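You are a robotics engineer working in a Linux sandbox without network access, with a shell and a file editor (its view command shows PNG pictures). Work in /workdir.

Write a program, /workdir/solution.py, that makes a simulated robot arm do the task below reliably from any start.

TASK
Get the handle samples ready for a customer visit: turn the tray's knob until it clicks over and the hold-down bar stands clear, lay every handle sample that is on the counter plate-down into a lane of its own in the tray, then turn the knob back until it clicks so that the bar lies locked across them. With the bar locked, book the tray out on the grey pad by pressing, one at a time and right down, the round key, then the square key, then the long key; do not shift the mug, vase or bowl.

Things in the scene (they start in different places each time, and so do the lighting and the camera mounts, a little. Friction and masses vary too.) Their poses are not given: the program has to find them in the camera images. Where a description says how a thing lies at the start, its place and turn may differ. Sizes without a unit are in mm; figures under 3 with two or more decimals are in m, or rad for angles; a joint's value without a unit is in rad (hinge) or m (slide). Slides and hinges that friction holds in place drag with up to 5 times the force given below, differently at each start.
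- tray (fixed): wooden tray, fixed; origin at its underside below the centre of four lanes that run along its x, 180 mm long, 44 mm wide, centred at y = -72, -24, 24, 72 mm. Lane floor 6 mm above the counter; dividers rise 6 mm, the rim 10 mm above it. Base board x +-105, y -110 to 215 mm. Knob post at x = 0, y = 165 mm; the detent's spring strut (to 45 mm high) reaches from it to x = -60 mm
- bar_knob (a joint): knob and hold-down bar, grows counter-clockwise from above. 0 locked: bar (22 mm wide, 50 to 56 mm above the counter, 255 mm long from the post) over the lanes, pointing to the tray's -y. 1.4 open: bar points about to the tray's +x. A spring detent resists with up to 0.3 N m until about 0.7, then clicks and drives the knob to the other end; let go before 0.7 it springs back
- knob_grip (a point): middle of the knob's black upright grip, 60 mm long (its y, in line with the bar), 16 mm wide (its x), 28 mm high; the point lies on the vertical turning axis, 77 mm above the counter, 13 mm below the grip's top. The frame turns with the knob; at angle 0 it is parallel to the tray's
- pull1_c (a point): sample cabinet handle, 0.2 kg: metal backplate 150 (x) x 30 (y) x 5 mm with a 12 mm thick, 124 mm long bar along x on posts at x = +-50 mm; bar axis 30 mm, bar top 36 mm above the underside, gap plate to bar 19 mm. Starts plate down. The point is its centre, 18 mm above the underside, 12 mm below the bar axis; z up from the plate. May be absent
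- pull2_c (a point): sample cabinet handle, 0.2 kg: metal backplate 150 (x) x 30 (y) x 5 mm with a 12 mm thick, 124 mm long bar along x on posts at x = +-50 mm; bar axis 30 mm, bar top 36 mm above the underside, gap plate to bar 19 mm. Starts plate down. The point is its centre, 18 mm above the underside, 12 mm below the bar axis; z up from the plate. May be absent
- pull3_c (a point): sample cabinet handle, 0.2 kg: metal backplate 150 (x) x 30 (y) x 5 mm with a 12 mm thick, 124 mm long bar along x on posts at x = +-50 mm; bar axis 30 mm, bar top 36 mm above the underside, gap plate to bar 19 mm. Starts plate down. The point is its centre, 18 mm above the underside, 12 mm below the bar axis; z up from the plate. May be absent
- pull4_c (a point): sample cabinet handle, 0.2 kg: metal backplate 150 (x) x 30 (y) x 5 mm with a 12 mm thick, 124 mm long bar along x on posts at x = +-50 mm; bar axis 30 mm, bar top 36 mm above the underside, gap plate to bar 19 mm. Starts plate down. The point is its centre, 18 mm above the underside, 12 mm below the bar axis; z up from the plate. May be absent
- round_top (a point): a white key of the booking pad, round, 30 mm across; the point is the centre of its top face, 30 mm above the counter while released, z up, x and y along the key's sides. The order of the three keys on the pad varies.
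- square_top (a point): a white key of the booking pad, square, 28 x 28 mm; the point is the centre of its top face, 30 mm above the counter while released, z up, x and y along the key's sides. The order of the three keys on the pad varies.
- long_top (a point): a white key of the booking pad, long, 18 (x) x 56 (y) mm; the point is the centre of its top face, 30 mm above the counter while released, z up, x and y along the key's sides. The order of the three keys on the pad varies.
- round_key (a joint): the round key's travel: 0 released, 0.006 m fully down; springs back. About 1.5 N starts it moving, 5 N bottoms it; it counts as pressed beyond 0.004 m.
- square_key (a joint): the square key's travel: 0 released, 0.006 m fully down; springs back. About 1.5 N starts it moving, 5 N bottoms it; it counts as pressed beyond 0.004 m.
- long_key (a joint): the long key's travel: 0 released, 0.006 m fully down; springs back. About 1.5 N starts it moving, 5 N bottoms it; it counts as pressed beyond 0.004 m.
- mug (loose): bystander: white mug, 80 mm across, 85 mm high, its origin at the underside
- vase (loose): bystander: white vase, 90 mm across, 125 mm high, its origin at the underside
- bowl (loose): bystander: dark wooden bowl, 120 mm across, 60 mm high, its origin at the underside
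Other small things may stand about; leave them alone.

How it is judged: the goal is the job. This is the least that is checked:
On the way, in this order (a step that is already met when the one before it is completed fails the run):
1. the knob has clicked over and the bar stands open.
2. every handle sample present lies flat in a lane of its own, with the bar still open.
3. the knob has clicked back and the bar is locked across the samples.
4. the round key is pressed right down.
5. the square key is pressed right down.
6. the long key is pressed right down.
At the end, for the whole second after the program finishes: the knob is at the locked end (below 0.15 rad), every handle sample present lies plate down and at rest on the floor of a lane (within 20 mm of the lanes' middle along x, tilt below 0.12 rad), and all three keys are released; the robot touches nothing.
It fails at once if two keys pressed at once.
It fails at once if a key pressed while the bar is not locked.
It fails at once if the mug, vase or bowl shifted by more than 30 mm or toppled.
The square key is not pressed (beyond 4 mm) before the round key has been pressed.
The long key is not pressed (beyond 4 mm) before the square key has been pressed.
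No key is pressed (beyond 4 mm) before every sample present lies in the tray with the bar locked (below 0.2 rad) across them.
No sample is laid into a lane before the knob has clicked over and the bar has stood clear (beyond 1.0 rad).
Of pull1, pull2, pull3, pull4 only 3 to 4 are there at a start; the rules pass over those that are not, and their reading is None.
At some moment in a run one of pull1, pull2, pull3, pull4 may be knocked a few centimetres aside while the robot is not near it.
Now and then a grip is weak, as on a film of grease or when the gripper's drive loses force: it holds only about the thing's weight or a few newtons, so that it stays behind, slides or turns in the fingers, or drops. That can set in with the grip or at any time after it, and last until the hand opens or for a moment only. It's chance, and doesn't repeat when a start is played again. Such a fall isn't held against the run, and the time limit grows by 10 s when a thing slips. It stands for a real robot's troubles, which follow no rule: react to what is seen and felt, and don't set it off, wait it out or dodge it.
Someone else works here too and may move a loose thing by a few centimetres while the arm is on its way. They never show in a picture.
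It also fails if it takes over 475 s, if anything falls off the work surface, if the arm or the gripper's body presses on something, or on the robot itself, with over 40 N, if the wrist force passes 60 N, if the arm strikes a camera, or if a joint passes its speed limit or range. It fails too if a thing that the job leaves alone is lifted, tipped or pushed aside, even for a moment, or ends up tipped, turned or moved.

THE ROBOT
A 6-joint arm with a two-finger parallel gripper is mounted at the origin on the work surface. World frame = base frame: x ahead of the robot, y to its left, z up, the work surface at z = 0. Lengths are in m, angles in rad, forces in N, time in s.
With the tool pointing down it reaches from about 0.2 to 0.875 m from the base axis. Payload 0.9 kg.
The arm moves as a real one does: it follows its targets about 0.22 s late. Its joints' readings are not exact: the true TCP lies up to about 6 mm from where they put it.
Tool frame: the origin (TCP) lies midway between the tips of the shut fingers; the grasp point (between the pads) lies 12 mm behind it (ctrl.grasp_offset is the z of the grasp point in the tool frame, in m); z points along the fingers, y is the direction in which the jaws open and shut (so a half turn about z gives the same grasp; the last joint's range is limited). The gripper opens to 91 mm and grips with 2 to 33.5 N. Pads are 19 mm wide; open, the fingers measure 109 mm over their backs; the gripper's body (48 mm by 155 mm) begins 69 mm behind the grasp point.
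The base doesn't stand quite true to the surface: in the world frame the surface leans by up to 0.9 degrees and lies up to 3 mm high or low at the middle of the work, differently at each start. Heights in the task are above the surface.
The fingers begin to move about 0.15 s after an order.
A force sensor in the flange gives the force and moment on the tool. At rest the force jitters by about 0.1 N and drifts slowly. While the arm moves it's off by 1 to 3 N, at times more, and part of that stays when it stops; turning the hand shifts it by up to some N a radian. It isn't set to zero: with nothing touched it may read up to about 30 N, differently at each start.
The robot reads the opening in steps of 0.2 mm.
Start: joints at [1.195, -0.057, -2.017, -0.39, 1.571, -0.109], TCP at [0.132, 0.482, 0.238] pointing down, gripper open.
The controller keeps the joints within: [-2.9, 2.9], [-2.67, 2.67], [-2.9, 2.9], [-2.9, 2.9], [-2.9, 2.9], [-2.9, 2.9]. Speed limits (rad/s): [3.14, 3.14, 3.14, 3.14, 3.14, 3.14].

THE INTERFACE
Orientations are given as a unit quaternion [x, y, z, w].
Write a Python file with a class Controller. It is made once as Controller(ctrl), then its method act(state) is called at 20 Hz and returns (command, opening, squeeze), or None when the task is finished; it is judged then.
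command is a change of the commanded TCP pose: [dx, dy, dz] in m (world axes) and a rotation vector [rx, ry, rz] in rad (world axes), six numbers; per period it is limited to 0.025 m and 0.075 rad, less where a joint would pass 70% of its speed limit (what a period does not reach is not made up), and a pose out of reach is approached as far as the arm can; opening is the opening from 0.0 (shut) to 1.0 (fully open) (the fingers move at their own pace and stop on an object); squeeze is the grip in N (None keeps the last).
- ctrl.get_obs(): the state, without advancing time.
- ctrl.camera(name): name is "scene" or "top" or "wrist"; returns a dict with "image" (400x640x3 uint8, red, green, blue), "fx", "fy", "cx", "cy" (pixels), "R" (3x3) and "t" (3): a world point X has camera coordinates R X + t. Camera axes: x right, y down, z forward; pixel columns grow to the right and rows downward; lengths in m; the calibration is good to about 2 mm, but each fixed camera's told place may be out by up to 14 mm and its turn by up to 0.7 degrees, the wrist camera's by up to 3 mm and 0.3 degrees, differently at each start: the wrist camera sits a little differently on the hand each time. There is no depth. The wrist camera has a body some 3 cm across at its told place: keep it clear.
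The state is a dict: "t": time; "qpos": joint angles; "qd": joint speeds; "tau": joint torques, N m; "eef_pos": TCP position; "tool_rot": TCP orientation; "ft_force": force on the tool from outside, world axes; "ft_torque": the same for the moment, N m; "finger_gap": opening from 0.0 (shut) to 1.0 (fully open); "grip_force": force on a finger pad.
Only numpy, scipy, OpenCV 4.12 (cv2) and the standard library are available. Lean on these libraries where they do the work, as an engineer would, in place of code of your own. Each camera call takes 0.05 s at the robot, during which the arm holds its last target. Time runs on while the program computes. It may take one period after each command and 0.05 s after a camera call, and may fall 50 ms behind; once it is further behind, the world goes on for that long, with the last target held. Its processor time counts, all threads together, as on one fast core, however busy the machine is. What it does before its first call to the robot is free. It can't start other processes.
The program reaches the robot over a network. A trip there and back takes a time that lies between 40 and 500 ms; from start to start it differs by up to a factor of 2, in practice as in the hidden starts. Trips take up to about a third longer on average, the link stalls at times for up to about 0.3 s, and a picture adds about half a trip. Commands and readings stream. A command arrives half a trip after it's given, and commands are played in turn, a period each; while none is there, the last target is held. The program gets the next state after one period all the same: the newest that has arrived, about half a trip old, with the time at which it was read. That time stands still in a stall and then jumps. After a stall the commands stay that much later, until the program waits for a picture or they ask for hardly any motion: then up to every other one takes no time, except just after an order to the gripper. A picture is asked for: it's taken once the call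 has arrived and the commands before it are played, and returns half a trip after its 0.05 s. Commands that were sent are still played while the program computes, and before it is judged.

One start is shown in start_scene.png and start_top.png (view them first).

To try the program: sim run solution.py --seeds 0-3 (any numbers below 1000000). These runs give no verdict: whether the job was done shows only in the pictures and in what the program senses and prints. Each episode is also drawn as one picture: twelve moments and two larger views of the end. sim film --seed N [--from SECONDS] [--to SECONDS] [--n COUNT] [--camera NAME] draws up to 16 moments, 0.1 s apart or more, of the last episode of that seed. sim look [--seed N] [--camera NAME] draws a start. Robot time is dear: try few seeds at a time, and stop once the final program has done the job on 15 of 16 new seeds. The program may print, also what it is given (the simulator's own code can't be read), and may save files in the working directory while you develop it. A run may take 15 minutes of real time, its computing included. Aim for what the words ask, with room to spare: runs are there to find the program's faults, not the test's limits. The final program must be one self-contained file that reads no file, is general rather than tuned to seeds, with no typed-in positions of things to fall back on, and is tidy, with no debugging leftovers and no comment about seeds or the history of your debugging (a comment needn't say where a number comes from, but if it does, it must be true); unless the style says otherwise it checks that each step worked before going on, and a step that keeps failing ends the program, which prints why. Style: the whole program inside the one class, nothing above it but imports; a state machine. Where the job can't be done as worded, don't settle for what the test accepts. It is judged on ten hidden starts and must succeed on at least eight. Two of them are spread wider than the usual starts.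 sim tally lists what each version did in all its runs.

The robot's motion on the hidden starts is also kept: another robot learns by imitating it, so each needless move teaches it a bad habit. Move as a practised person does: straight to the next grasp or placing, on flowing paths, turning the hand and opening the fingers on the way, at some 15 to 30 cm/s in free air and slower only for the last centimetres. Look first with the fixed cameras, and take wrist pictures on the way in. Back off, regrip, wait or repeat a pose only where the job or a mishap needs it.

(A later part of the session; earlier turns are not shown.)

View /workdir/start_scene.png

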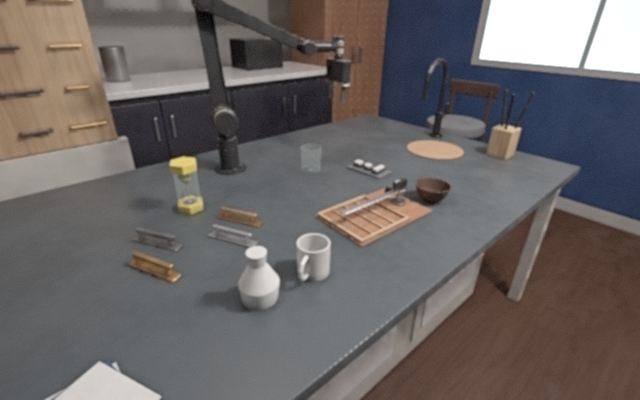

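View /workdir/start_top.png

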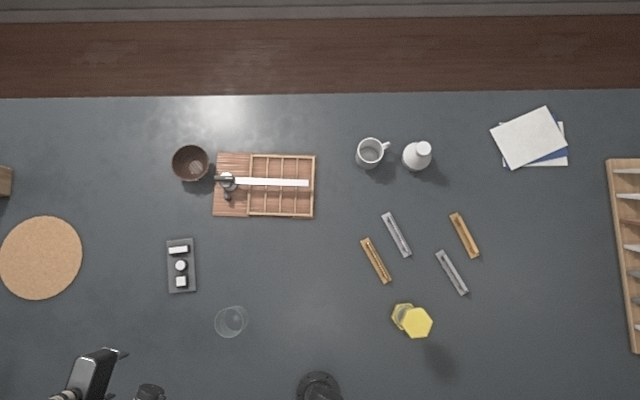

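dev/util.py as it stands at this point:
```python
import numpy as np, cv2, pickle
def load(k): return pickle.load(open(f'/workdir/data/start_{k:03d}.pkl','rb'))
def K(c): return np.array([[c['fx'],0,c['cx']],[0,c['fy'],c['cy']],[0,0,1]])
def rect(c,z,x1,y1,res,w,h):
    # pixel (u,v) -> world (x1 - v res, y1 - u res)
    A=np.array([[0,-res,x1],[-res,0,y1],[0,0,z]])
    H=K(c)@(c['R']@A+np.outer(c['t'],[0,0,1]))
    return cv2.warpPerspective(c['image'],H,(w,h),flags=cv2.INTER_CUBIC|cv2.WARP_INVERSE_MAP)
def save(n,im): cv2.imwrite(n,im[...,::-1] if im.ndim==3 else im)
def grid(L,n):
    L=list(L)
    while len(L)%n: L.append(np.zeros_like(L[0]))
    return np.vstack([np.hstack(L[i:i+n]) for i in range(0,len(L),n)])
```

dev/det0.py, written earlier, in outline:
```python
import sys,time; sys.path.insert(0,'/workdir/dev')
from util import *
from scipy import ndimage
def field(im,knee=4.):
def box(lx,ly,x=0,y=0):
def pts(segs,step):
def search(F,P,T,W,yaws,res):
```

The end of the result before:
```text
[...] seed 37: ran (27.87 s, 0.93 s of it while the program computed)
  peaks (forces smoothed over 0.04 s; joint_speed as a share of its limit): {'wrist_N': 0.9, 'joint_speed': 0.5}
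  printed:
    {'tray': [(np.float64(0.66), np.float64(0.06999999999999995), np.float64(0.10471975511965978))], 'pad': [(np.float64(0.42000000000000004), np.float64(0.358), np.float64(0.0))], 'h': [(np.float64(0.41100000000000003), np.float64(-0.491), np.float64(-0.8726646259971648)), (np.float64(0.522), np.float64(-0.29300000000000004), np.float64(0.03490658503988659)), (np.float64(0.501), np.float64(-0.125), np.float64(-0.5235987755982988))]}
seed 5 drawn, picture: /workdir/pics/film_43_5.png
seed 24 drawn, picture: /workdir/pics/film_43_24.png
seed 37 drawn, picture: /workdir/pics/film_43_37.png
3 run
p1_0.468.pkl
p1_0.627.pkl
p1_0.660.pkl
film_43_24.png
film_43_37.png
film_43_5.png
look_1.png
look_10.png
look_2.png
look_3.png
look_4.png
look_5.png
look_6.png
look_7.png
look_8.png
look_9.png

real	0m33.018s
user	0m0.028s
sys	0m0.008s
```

```bash
cd /workdir; python3 -c "
import sys,glob; sys.path.insert(0,'dev')
from util import *
from scipy.spatial.transform import Rotation as Ro
L=[]
for f in sorted(glob.glob('data/p1_*')):
    o,log,pics=pickle.load(open(f,'rb'))
    for tag,c,st,p,yaw,op in pics:
        if tag in('knob','tray','h','pad'):L.append(c['image'])
        if tag in('knob','knob2','tray','h','pad'):
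            C=-c['R'].T@c['t']; Rt=Ro.from_euler('z',yaw)*Ro.from_euler('x',np.pi)
            print(tag,round(st['t'],2),np.round((st['eef_pos']-p)*1e3,1),np.round((C-Rt.apply([.069,-.0117,-.1492])-p)*1e3,1),np.round(np.degrees((Ro.from_quat(st['tool_rot'])*Rt.inv()).as_rotvec()),2),np.round(st['ft_force'],1))
save('m1.png',grid(L[:6],2));save('m2.png',grid(L[6:],3))
o,log,pics=pickle.load(open(f,'rb'))
for i,(st,p,y,op) in enumerate(log[:110]): print(i,round(st['t'],3),np.round(p,4),np.round(st['eef_pos'],4),round(st['finger_gap'],3),np.round(st['ft_force'],1))
"; python3 -c "import matplotlib"
```

View /workdir/m1.png

View /workdir/m2.png

View /workdir/pics/film_43_24.png

```text
knob 6.22 [-1.4  2.4  5.3] [-1.   3.7 24.6] [-0.18 -0.08  0.18] [ 2.6 -1.7  1.9]
knob2 7.55 [-1.   0.9  1.5] [-1.3  1.7  1.9] [-0.3  -0.14  0.07] [ 3.2 -1.4  2. ]
tray 10.74 [-1.   0.2  0.7] [-0.8  1.6  1.1] [-0.13 -0.2  -0.76] [1.  1.1 2. ]
h 14.38 [-1.4  1.7  1.6] [-2.3  6.4  1.7] [ 0.29 -0.   -0.06] [-0.4 -0.2  1.9]
h 15.95 [0.3 0.9 1.6] [14.9  7.4  1.6] [ 0.26 -0.03  0.17] [-0.5 -0.4  2.1]
h 18.64 [-1.6  0.2  1.8] [-6.8 -7.   2.4] [ 0.26 -0.32  0.24] [1.2 1.  1.8]
pad 24.23 [-1.1  0.   1.5] [-2.  -3.9  1.9] [-0.04 -0.31  0.16] [1.9 0.3 1.5]
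knob 7.59 [1.5 0.3 2.8] [ 2.2  0.8 23.1] [-0.12  0.14 -0.09] [  3.2 -10.   -1.1]
knob2 8.97 [1.3 0.2 0.4] [1.6 0.6 0.5] [-0.13  0.14 -0.08] [ 2.9 -9.4 -0.8]
tray 12.62 [ 1.1 -0.8 -0.6] [ 2.   1.3 -1. ] [-0.29 -0.01 -0.55] [ 3.9 -6.7 -0.5]
h 16.95 [1.7 0.9 0.4] [4.1 5.4 0.5] [-0.12 -0.15 -0.08] [ 3.5 -5.8 -0.5]
h 19.57 [ 0.6 -0.7  0.4] [-3.8 -9.9  0.8] [ 0.04 -0.2  -0.29] [ 2.4 -5.2 -0.5]
h 22.8 [ 0.6 -0.1  0.4] [4.4 8.9 0.4] [-0.22  0.13  0.02] [ 3.9 -8.5 -0.8]
pad 31.21 [ 1.3 -0.2  0.4] [ 1.5 -3.2  0.5] [-0.17 -0.09 -0.1 ] [ 4.  -6.9 -0.9]
knob 6.83 [0.3 1.7 5.6] [ 0.3  3.1 26.1] [-0.44 -0.17 -0.03] [ 3.5  3.4 -4.1]
knob2 7.97 [0.1 1.6 2.9] [-0.3  2.7  3.4] [-0.43 -0.16 -0.02] [ 3.6  3.  -3.7]
tray 11.02 [-0.3  3.1  1.2] [-0.4  3.6  1.6] [ 0.11 -0.27 -1.06] [ 0.5  6.4 -4.3]
h 16.04 [0.5 2.5 2.9] [1.5 7.2 3.3] [-0.27 -0.37  0.08] [ 3.4  6.  -3.9]
h 18.35 [-0.5  0.3  2.8] [ -5.3 -11.2   3.5] [ 0.18 -0.47 -0.44] [ 0.9  6.8 -3.7]
h 20.3 [1.2 0.9 3. ] [ 2.8 -7.6  3.6] [ 0.1  -0.54  0.66] [ 2.8  6.5 -3.5]
pad 25.58 [0.2 0.9 2.8] [-0.5 -4.5  3.3] [ 0.13 -0.43 -0.07] [ 0.4  6.4 -3.8]
0 0.0 [0.1319 0.4807 0.2356] [0.1317 0.4807 0.2356] 1.0 [-2.9  4.  -3.9]
1 1.35 [0.1325 0.4804 0.2356] [0.1317 0.4808 0.2356] 1.0 [-3.1  3.9 -3.7]
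2 1.425 [0.1334 0.4799 0.2356] [0.1317 0.4808 0.2357] 1.0 [-2.8  4.  -4. ]
3 1.475 [0.1348 0.4793 0.2357] [0.1317 0.4808 0.2356] 1.0 [-3.   4.2 -3.9]
4 1.508 [0.1365 0.4784 0.2357] [0.1317 0.4808 0.2356] 1.0 [-3.   4.2 -4. ]
5 1.55 [0.1386 0.4774 0.2357] [0.1317 0.4808 0.2356] 1.0 [-3.   4.  -4.1]
6 1.6 [0.1411 0.4762 0.2357] [0.1317 0.4808 0.2357] 1.0 [-2.8  3.8 -3.8]
7 1.633 [0.1439 0.4749 0.2357] [0.1317 0.4808 0.2356] 1.0 [-2.9  3.9 -3.9]
8 1.683 [0.1471 0.4733 0.2358] [0.1317 0.4808 0.2356] 1.0 [-2.9  3.9 -3.8]
9 1.733 [0.1507 0.4716 0.2358] [0.1317 0.4808 0.2356] 1.0 [-2.8  3.8 -3.8]
10 1.808 [0.1546 0.4697 0.2358] [0.1317 0.4812 0.236 ] 1.0 [-3.1  3.9 -4.6]
11 1.858 [0.1589 0.4676 0.2359] [0.1317 0.4817 0.2365] 0.981 [-2.4  3.9 -4.1]
12 1.892 [0.1635 0.4654 0.2359] [0.1317 0.4818 0.2368] 0.944 [-2.4  3.7 -4.1]
13 1.942 [0.1685 0.463  0.2359] [0.1318 0.4819 0.2371] 0.874 [-2.7  3.5 -4.4]
14 1.992 [0.1737 0.4605 0.236 ] [0.1318 0.4819 0.2374] 0.797 [-2.6  3.8 -4.4]
15 2.025 [0.1793 0.4578 0.236 ] [0.1317 0.482  0.2376] 0.744 [-3.2  4.1 -4.1]
16 2.075 [0.1853 0.4549 0.2361] [0.1321 0.4818 0.2378] 0.662 [-4.2  4.2 -3.9]
17 2.125 [0.1915 0.4519 0.2361] [0.1336 0.4812 0.238 ] 0.581 [-3.5  3.9 -3.3]
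18 2.217 [0.198  0.4488 0.2362] [0.1372 0.4795 0.2383] 0.512 [-2.5  4.5 -4.3]
19 2.267 [0.2048 0.4455 0.2363] [0.1396 0.4784 0.2384] 0.504 [-2.3  4.  -4.5]
20 2.283 [0.2119 0.4421 0.2363] [0.1405 0.478  0.2384] 0.504 [-3.   4.1 -4.9]
21 2.333 [0.2192 0.4385 0.2364] [0.1433 0.4767 0.2385] 0.502 [-2.6  5.9 -4.6]
22 2.383 [0.2268 0.4348 0.2364] [0.1465 0.4752 0.2385] 0.5 [-2.   4.6 -4.4]
23 2.467 [0.2346 0.4311 0.2365] [0.1526 0.4724 0.2387] 0.5 [-1.5  4.2 -4.7]
24 2.525 [0.2427 0.4272 0.2366] [0.1574 0.4702 0.2387] 0.5 [-1.9  5.5 -3.4]
25 2.575 [0.251  0.4232 0.2367] [0.1618 0.4681 0.2388] 0.5 [-2.8  5.1 -3. ]
26 2.625 [0.2595 0.4191 0.2367] [0.1666 0.4658 0.2389] 0.5 [-1.7  5.4 -4.2]
27 2.642 [0.2681 0.4149 0.2368] [0.1683 0.4651 0.2389] 0.5 [-1.5  5.5 -4.2]
28 2.692 [0.277  0.4106 0.2369] [0.1735 0.4626 0.239 ] 0.5 [-1.7  5.6 -4.3]
29 2.742 [0.286  0.4063 0.237 ] [0.179  0.46   0.2391] 0.5 [-1.7  5.4 -5. ]
30 2.817 [0.2952 0.4018 0.237 ] [0.1878 0.4559 0.2392] 0.5 [-0.9  6.1 -3.3]
31 2.867 [0.3045 0.3973 0.2371] [0.1941 0.4529 0.2393] 0.5 [-2.2  6.5 -3.3]
32 2.917 [0.3139 0.3928 0.2372] [0.2006 0.4498 0.2393] 0.5 [-2.4  6.  -3.7]
33 2.967 [0.3235 0.3882 0.2373] [0.2075 0.4465 0.2394] 0.5 [-2.   5.2 -3.1]
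34 3.017 [0.3331 0.3835 0.2374] [0.2146 0.4431 0.2394] 0.5 [-2.7  5.3 -5. ]
35 3.067 [0.3429 0.3788 0.2374] [0.2218 0.4394 0.2394] 0.5 [-1.5  5.5 -4.5]
36 3.117 [0.3526 0.3741 0.2375] [0.2293 0.4356 0.2394] 0.5 [-1.7  5.  -4.4]
37 3.142 [0.3625 0.3694 0.2376] [0.2331 0.4336 0.2394] 0.5 [-2.3  6.  -4.1]
38 3.175 [0.3724 0.3646 0.2377] [0.2382 0.4308 0.2393] 0.5 [-2.9  6.3 -5.6]
39 3.225 [0.3823 0.3598 0.2378] [0.2461 0.4267 0.2391] 0.5 [-2.7  6.8 -5.5]
40 3.317 [0.3922 0.355  0.2379] [0.2613 0.4192 0.2392] 0.5 [-2.9  7.5 -3.8]
41 3.367 [0.4021 0.3503 0.2379] [0.27   0.4151 0.2393] 0.5 [-1.6  7.4 -4.3]
42 3.408 [0.412  0.3455 0.238 ] [0.2773 0.4115 0.2394] 0.5 [-1.9  5.9 -5.9]
43 3.458 [0.4218 0.3407 0.2381] [0.2863 0.4072 0.2395] 0.5 [ 0.4  6.8 -4.4]
44 3.508 [0.4316 0.336  0.2382] [0.2954 0.4028 0.2396] 0.5 [-1.2  6.8 -2.9]
45 3.533 [0.4413 0.3313 0.2383] [0.3    0.4006 0.2396] 0.5 [-1.4  7.3 -3.5]
46 3.583 [0.451  0.3267 0.2384] [0.3094 0.396  0.2397] 0.5 [-1.5  7.4 -3.4]
47 3.633 [0.4605 0.3221 0.2384] [0.319  0.3914 0.2398] 0.5 [-0.1  7.9 -4.2]
48 3.708 [0.4699 0.3175 0.2385] [0.3335 0.3843 0.24  ] 0.5 [ 0.   7.  -4.6]
49 3.758 [0.4793 0.313  0.2386] [0.3433 0.3795 0.2401] 0.5 [ 1.   7.2 -3.4]
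50 3.8 [0.4884 0.3086 0.2387] [0.3515 0.3755 0.2402] 0.5 [ 0.8  6.6 -3.2]
51 3.85 [0.4975 0.3042 0.2388] [0.3614 0.3706 0.2403] 0.5 [ 0.8  5.9 -4.7]
52 3.9 [0.5063 0.2999 0.2388] [0.3713 0.3657 0.2404] 0.5 [ 1.4  5.4 -3.4]
53 3.975 [0.515  0.2958 0.2389] [0.3864 0.3582 0.2405] 0.5 [ 2.1  6.7 -2.6]
54 4.025 [0.5235 0.2917 0.239 ] [0.3965 0.353  0.2407] 0.5 [ 3.9  4.9 -3.6]
55 4.042 [0.5318 0.2877 0.2391] [0.3998 0.3513 0.2407] 0.5 [ 3.5  4.9 -4.1]
56 4.092 [0.5398 0.2838 0.2391] [0.4091 0.3468 0.2408] 0.5 [ 1.8  6.2 -5.3]
57 4.142 [0.5476 0.28   0.2392] [0.4186 0.3422 0.2409] 0.5 [ 1.5  6.5 -4.4]
58 4.217 [0.5552 0.2763 0.2393] [0.4328 0.3353 0.241 ] 0.5 [-0.6  6.6 -4.1]
59 4.267 [0.5626 0.2728 0.2393] [0.4423 0.3306 0.2411] 0.5 [ 0.7  7.  -3.6]
60 4.325 [0.5697 0.2694 0.2394] [0.4533 0.3252 0.2412] 0.5 [ 3.2  6.4 -5.3]
61 4.375 [0.5765 0.2661 0.2394] [0.4627 0.3206 0.2413] 0.5 [ 1.8  7.3 -2.1]
62 4.4 [0.583  0.2629 0.2395] [0.4674 0.3184 0.2414] 0.5 [ 1.7  5.9 -3.5]
63 4.45 [0.5892 0.2599 0.2395] [0.4766 0.3138 0.2415] 0.5 [ 0.2  5.4 -3.8]
64 4.5 [0.5951 0.2571 0.2396] [0.4857 0.3094 0.2416] 0.5 [ 3.   6.6 -3.2]
65 4.567 [0.6007 0.2544 0.2396] [0.4977 0.3035 0.2417] 0.5 [ 3.7  6.2 -3.8]
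66 4.617 [0.606  0.2518 0.2397] [0.5065 0.2992 0.2418] 0.5 [ 3.3  7.8 -3.6]
67 4.658 [0.611  0.2494 0.2397] [0.5136 0.2957 0.2419] 0.5 [ 2.6  5.8 -2.9]
68 4.667 [0.6156 0.2472 0.2398] [0.5151 0.295  0.2419] 0.5 [ 2.8  5.1 -2.8]
69 4.717 [0.6198 0.2452 0.2398] [0.5235 0.2909 0.2419] 0.5 [ 4.6  5.1 -2.7]
70 4.767 [0.6238 0.2433 0.2398] [0.5317 0.2868 0.242 ] 0.5 [ 3.9  4.9 -2.3]
71 4.875 [0.6273 0.2415 0.2399] [0.5487 0.2785 0.2422] 0.5 [ 3.7  5.4 -3.4]
72 4.917 [0.6306 0.24   0.2399] [0.555  0.2754 0.2422] 0.5 [ 2.7  5.7 -2.9]
73 4.967 [0.6334 0.2386 0.2399] [0.5622 0.2718 0.2423] 0.5 [ 3.8  5.7 -3.8]
74 5.017 [0.6359 0.2374 0.2399] [0.5693 0.2684 0.2423] 0.5 [ 4.1  6.3 -4.5]
75 5.033 [0.638  0.2364 0.24  ] [0.5715 0.2672 0.2424] 0.5 [ 3.7  6.4 -4.5]
76 5.067 [0.6397 0.2356 0.24  ] [0.576  0.265  0.2424] 0.5 [ 4.5  5.7 -3.5]
77 5.117 [0.641  0.2349 0.24  ] [0.5825 0.2619 0.2425] 0.5 [ 4.1  5.3 -3.9]
78 5.183 [0.642  0.2345 0.24  ] [0.5906 0.2578 0.2425] 0.5 [ 3.4  4.9 -3.7]
79 5.233 [0.6426 0.2342 0.24  ] [0.5964 0.255  0.2426] 0.5 [ 3.1  5.  -4.3]
80 5.283 [0.6428 0.2341 0.24  ] [0.6018 0.2523 0.2426] 0.5 [ 3.7  4.1 -5.5]
81 5.35 [0.6428 0.2341 0.2389] [0.6086 0.249  0.2426] 0.5 [ 3.7  3.6 -4.2]
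82 5.4 [0.6428 0.2341 0.2355] [0.6133 0.2466 0.2427] 0.5 [ 3.6  3.6 -3.8]
83 5.467 [0.6428 0.2341 0.23  ] [0.619  0.2438 0.2427] 0.5 [ 4.4  3.6 -4.1]
84 5.517 [0.6428 0.2341 0.2226] [0.6229 0.2419 0.2427] 0.5 [ 4.6  3.2 -4.5]
85 5.575 [0.6428 0.2341 0.2138] [0.627  0.2399 0.2428] 0.5 [ 3.6  3.2 -3.3]
86 5.625 [0.6428 0.2341 0.2037] [0.6301 0.2386 0.2428] 0.5 [ 3.7  3.9 -3.4]
87 5.667 [0.6428 0.2341 0.193 ] [0.6325 0.2379 0.2428] 0.5 [ 3.6  3.5 -3.5]
88 5.717 [0.6428 0.2341 0.182 ] [0.6349 0.2372 0.2429] 0.5 [ 3.   3.3 -4. ]
89 5.767 [0.6428 0.2341 0.1713] [0.637  0.2366 0.2429] 0.5 [ 4.   4.3 -3.3]
90 5.817 [0.6428 0.2341 0.1612] [0.6387 0.2362 0.2429] 0.5 [ 3.9  3.8 -3.9]
91 5.867 [0.6428 0.2341 0.1524] [0.64   0.2359 0.2429] 0.5 [ 3.1  4.  -4.2]
92 5.917 [0.6428 0.2341 0.145 ] [0.641  0.2358 0.2428] 0.5 [ 3.6  4.5 -4.4]
93 5.942 [0.6428 0.2341 0.1395] [0.6413 0.2358 0.2426] 0.5 [ 3.5  4.3 -4. ]
94 5.992 [0.6428 0.2341 0.1361] [0.6417 0.2357 0.2416] 0.5 [ 2.8  3.4 -4.2]
95 6.042 [0.6428 0.2341 0.135 ] [0.6428 0.2359 0.2404] 0.5 [ 3.5  3.8 -4.2]
96 6.117 [0.6428 0.2341 0.135 ] [0.6437 0.2361 0.2354] 0.5 [ 2.9  3.4 -3.9]
97 6.875 [0.6428 0.2341 0.135 ] [0.6431 0.2358 0.1398] 0.5 [ 3.8  3.6 -3.9]
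98 6.942 [0.6428 0.2341 0.135 ] [0.6431 0.2358 0.1392] 0.5 [ 3.3  3.5 -3.6]
99 6.992 [0.6428 0.2341 0.135 ] [0.6431 0.2358 0.1389] 0.5 [ 3.5  3.1 -3.8]
100 7.042 [0.6428 0.2341 0.135 ] [0.6431 0.2357 0.1387] 0.5 [ 3.6  3.3 -3.8]
101 7.108 [0.6428 0.2341 0.135 ] [0.643  0.2357 0.1384] 0.5 [ 3.4  3.4 -3.6]
102 7.158 [0.6428 0.2341 0.135 ] [0.643  0.2357 0.1383] 0.5 [ 3.5  3.6 -3.6]
103 7.2 [0.6428 0.2341 0.135 ] [0.643  0.2357 0.1382] 0.5 [ 3.7  3.6 -3.5]
104 7.25 [0.6428 0.2341 0.135 ] [0.643  0.2357 0.1381] 0.5 [ 3.5  3.4 -3.6]
105 7.3 [0.6428 0.2341 0.135 ] [0.6429 0.2357 0.1381] 0.5 [ 3.6  3.4 -3.4]
106 7.35 [0.6428 0.2341 0.135 ] [0.6429 0.2357 0.138 ] 0.5 [ 3.6  3.4 -3.5]
107 7.4 [0.6428 0.2341 0.135 ] [0.6429 0.2357 0.138 ] 0.5 [ 3.5  3.  -3.5]
108 7.458 [0.6428 0.2338 0.135 ] [0.6429 0.2357 0.1379] 0.5 [ 3.8  3.3 -3.5]
109 8.633 [0.6429 0.2328 0.1349] [0.6429 0.2357 0.1379] 0.5 [ 3.7  3.2 -3.6]
Traceback (most recent call last):
  File "<string>", line 1, in <module>
    import matplotlib
ModuleNotFoundError: No module named 'matplotlib'
```

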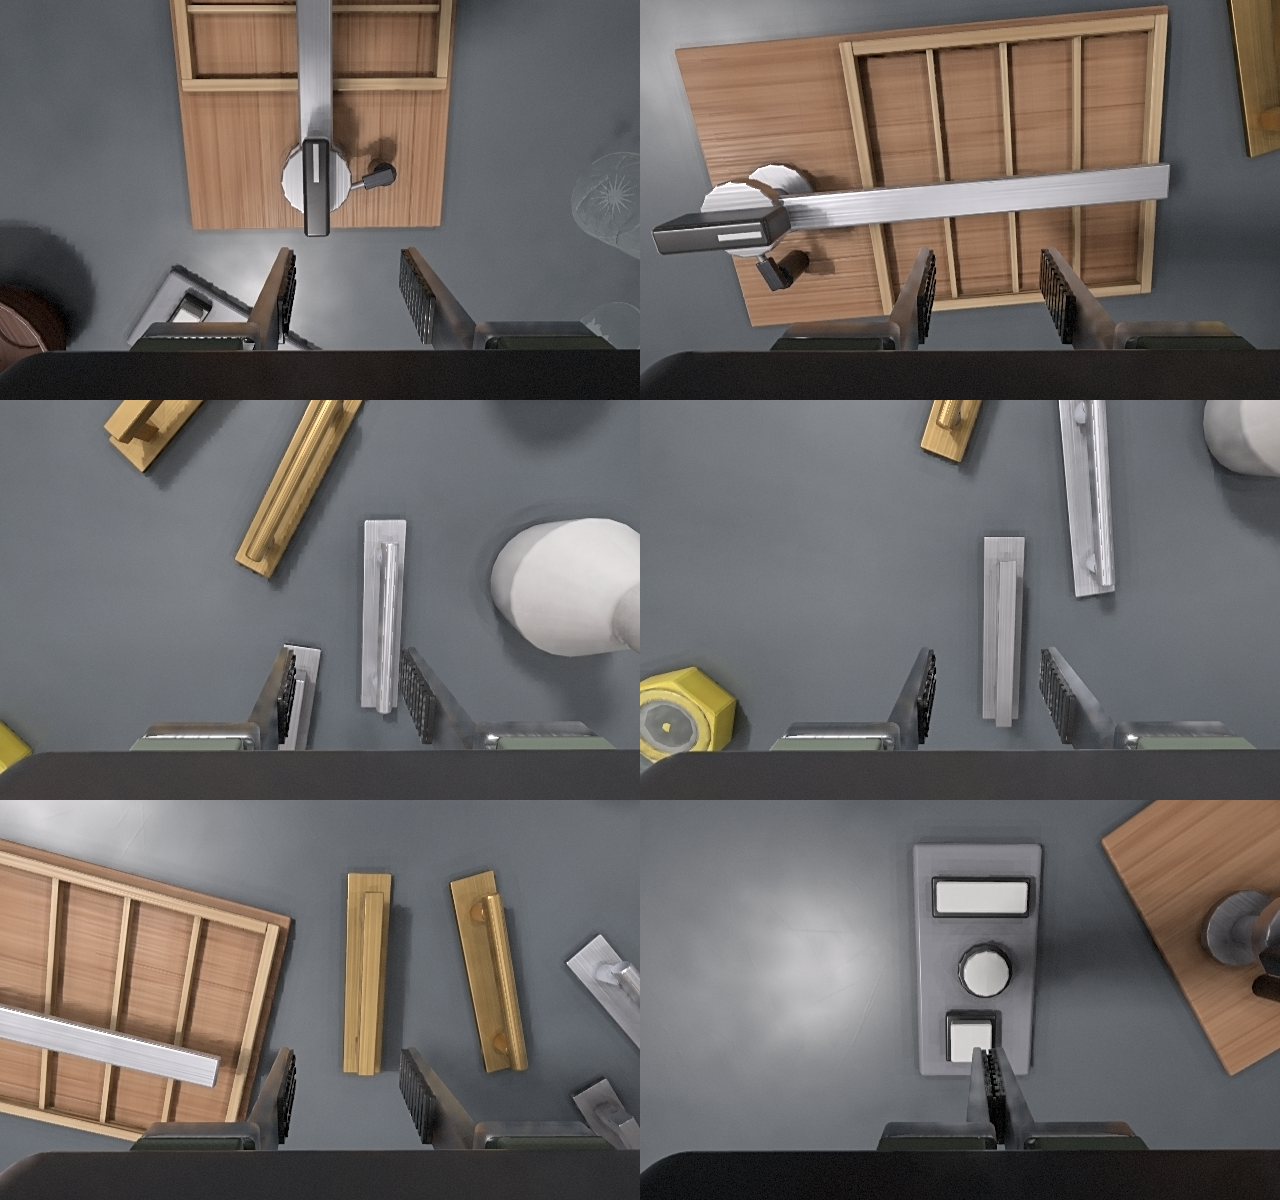

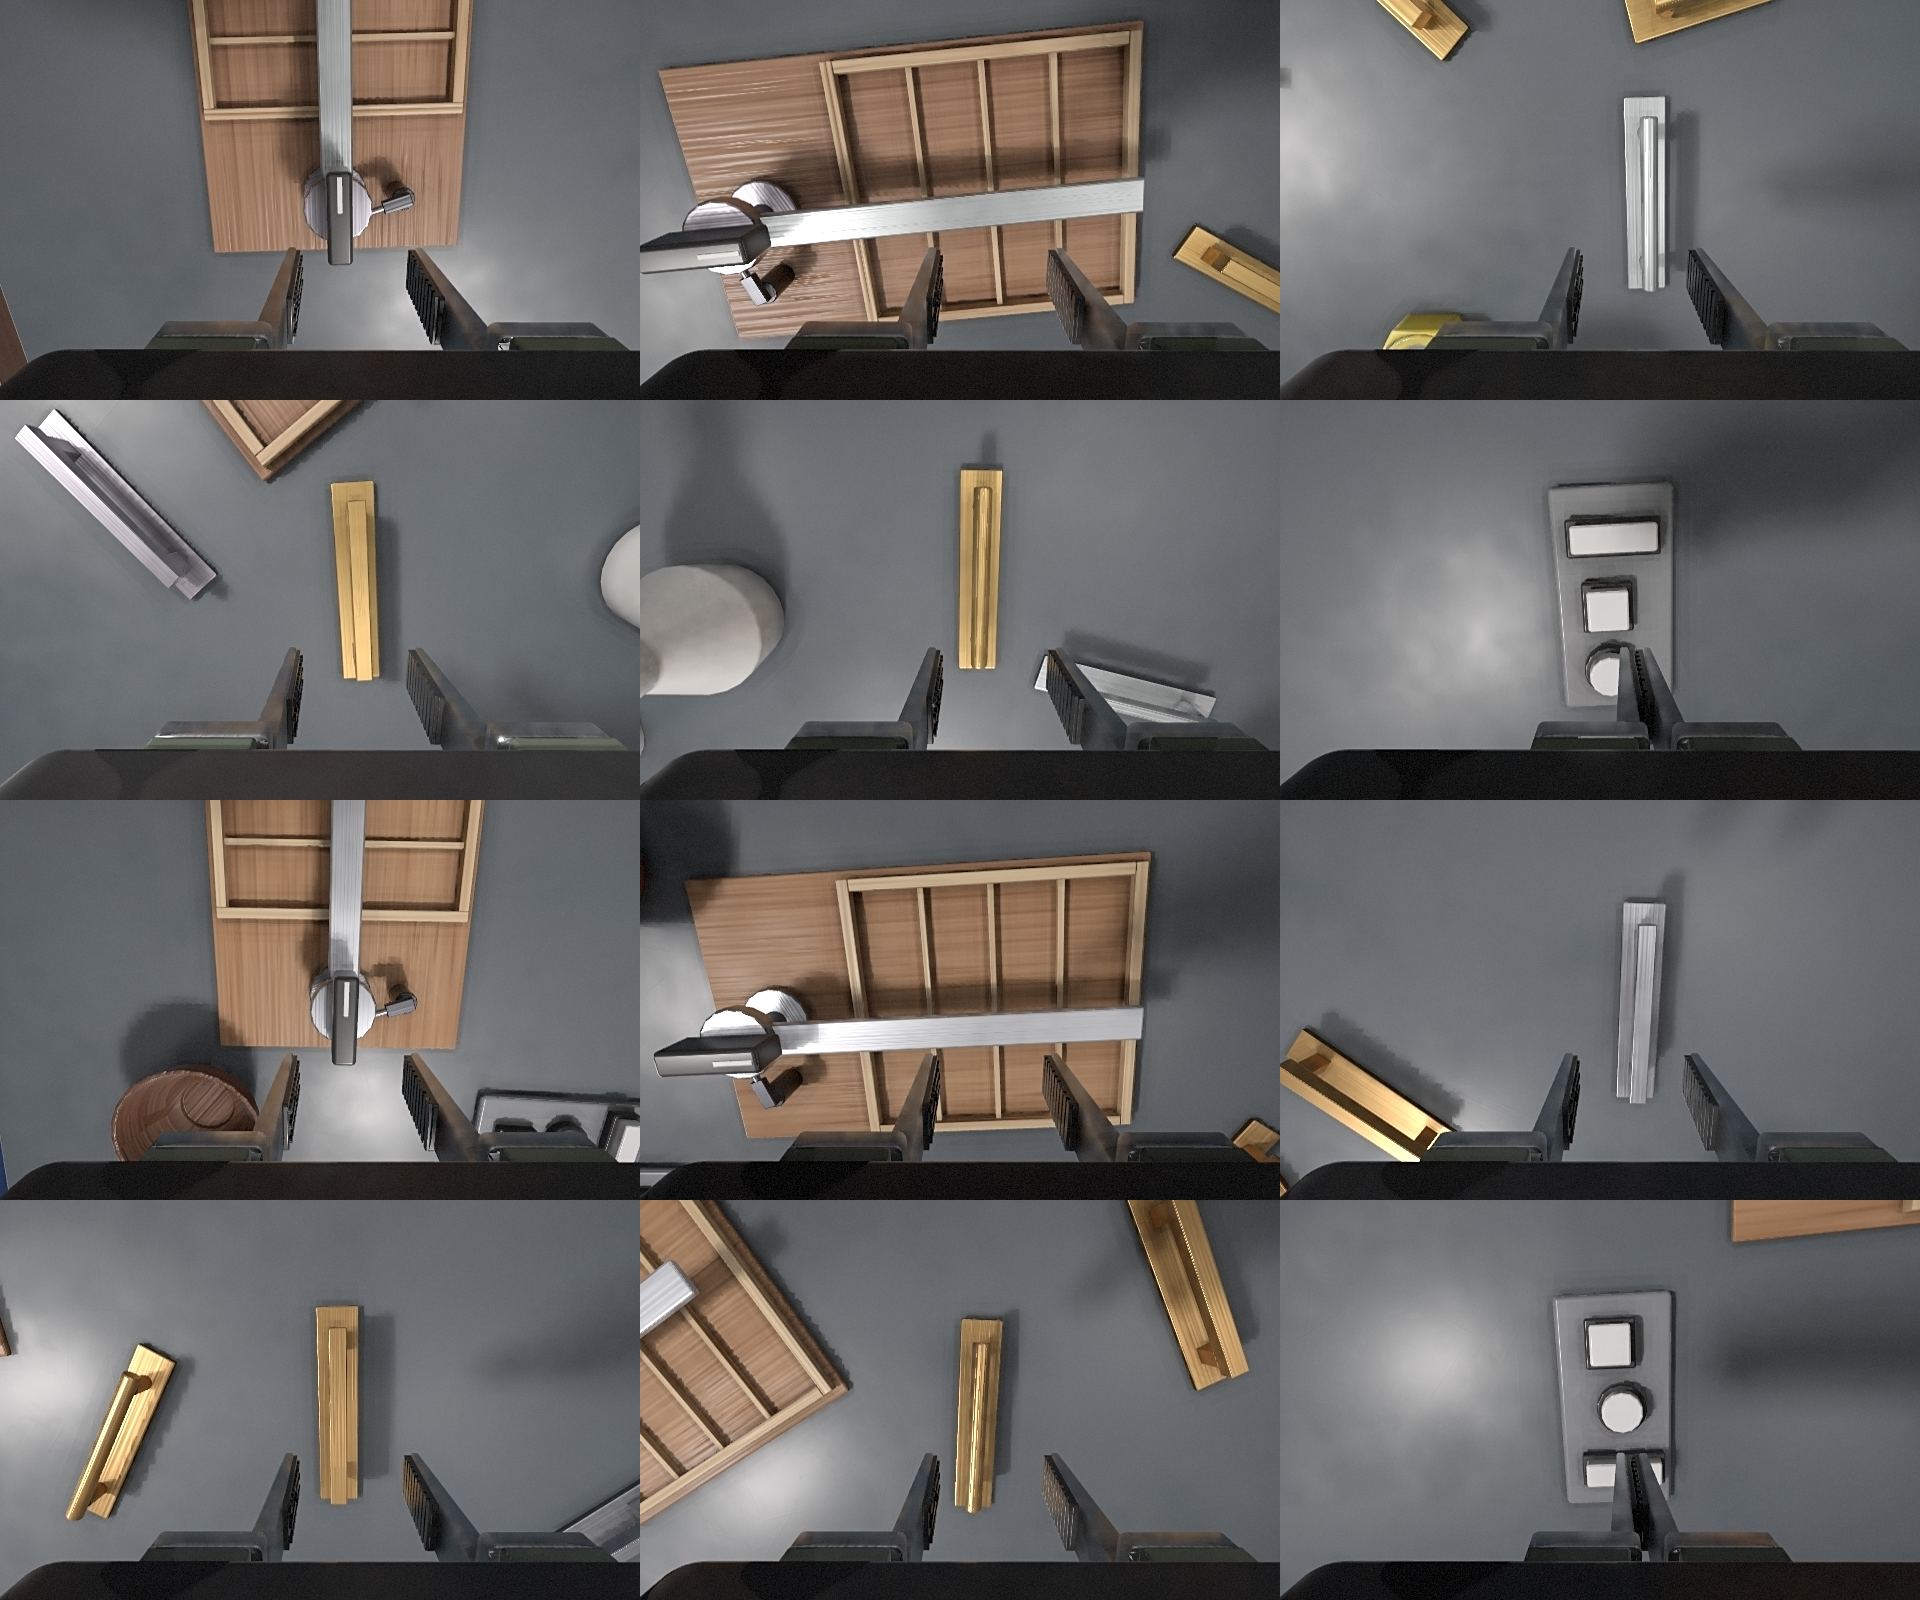

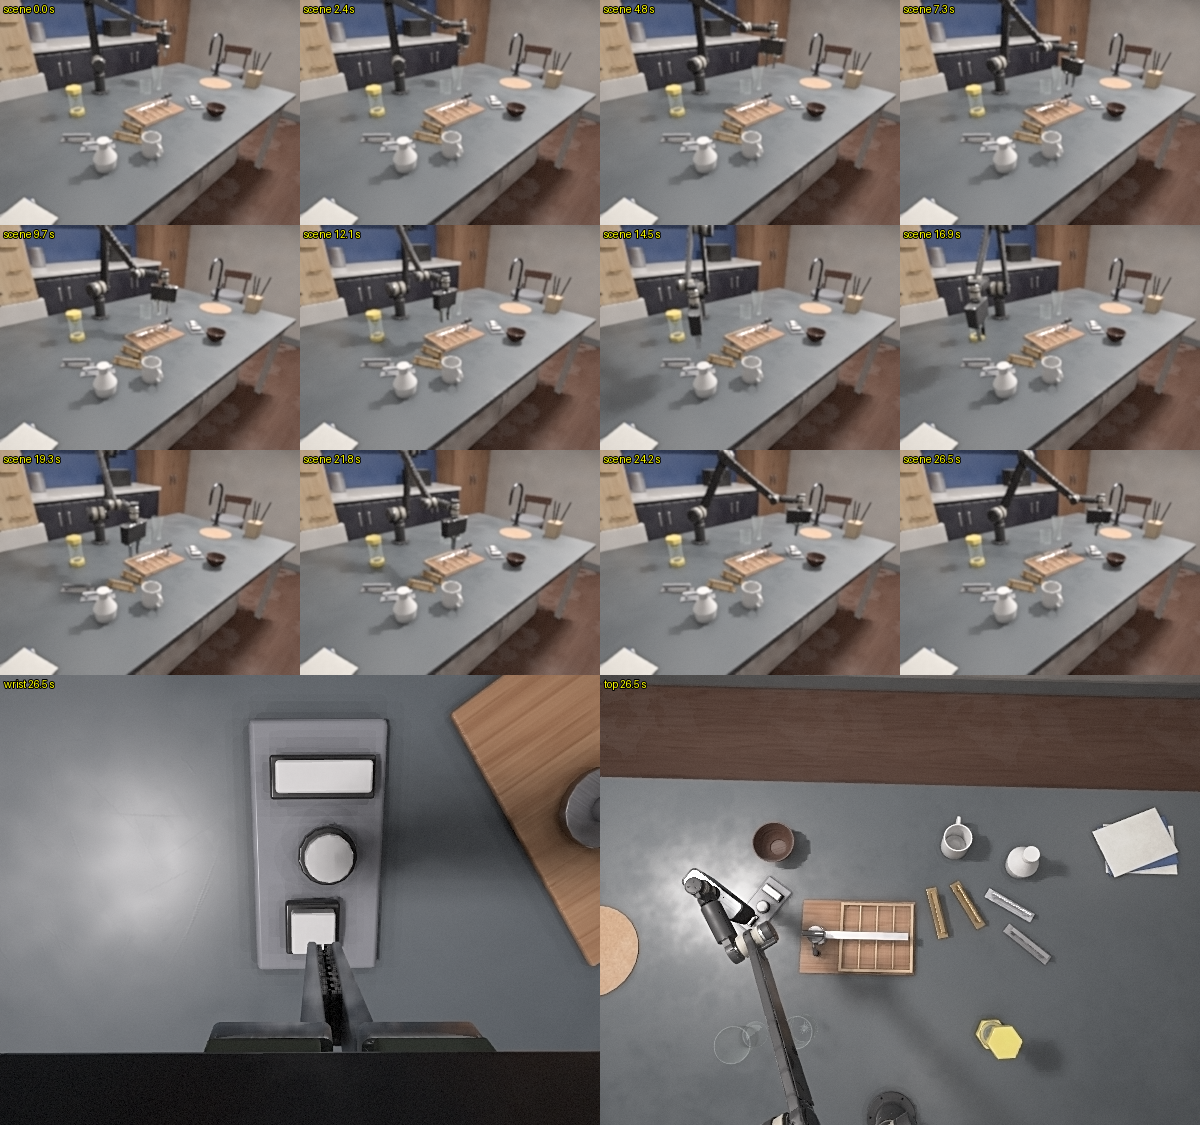

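```bash
cd /workdir; cat > dev/probe0b.py <<'E'
import numpy as np, pickle, hashlib
class Controller:
    def __init__(s, ctrl):
        s.c=ctrl
    def act(s, st):
        d={'st':st,'top':s.c.camera('top')}
        h=hashlib.md5(d['top']['t'].tobytes()).hexdigest()[:8]
        pickle.dump(d,open(f'/workdir/data/tmp_{h}.pkl','wb'))
        print('H',h)
E
sim run dev/probe0b.py --seeds 40-139 > /tmp/o.txt; python3 - <<'E'
import re,os
t=open('/tmp/o.txt').read()
for s,h in re.findall(r'seed (\d+): ran.*?H (\w+)',t,re.S): os.rename(f'/workdir/data/tmp_{h}.pkl',f'/workdir/data/start_{int(s):03d}.pkl')
E
ls data | wc -l
cat > dev/stats.py <<'E'
from det0 import *
def ring(r,n=40):
    a=np.linspace(0,2*np.pi,n,endpoint=False);return np.c_[np.cos(a),np.sin(a)]*r,np.c_[-np.sin(a),np.cos(a)]
R_=[]
for k in range(140):
    c=load(k)['top'];res=.003;x0,y0=.12,-.7
    im=rect2(c,.006,x0,y0,res,250,450);F=field(im);o={}
    X,Y=np.meshgrid(x0+res*np.arange(250),y0+res*np.arange(450))
    tray=box(.21,.325,0,.0525)+box(.18,.188)+[((-.09,y),(.09,y)) for y in(-.05,-.046,-.002,.002,.046,.05)]
    for name,segs,yaws,n in (('tray',tray,np.radians(np.arange(-45,45,3)),1),('pad',box(.162,.08),np.radians(np.arange(-90,90,5)),1),('h',box(.15,.03),np.radians(np.arange(-90,90,4)),5)):
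        P,T=pts(segs,.002);W=np.ones(len(P))
        if name=='h':W[np.abs(T[:,1])>.5]=2.5
        b,a=search(F,P,T,W,yaws,res);o[name]=[];b[np.hypot(X,Y)>.85]=0
        for i in range(n):
            v,u=np.unravel_index(b.argmax(),b.shape);y=a[v,u];o[name].append((x0+u*res,y0+v*res,y,b[v,u]))
            R=np.array([[np.cos(y),-np.sin(y)],[np.sin(y),np.cos(y)]])
            if name!='h':
                Q=np.array([q[0] for q in segs[:4]])@R.T*1.04/res+[u,v]
                m=np.zeros(F.shape[:2],np.uint8);cv2.fillConvexPoly(m,np.int32(Q),1);F[m>0]=0
            else: cv2.fillConvexPoly(b,np.int32(np.array([q[0] for q in box(.26,.05)])@R.T/res+[u,v]),-1)
    # vase: belly ring at z=.04 and lip at z=.125
    def rs(z,r):
        return search(field(rect2(c,z,x0,y0,res,250,450)),*ring(r),np.ones(40),[0],res)[0]
    b=rs(.04,.045)+rs(.125,.021); b[(X<.5)|(Y>-.1)]=0
    v,u=np.unravel_index(b.argmax(),b.shape);o['vase']=(x0+u*res,y0+v*res,b[v,u])
    b=rs(.085,.04)+rs(.085,.034); b[(X<.5)|(Y>.1)]=0
    v,u=np.unravel_index(b.argmax(),b.shape);o['mug']=(x0+u*res,y0+v*res,b[v,u])
    R_.append(o)
pickle.dump(R_,open('/workdir/data/stats.pkl','wb'))
E
cd dev; time python3 stats.py
```

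```text
143

real	2m37.270s
user	2m37.168s
sys	0m0.199s
```

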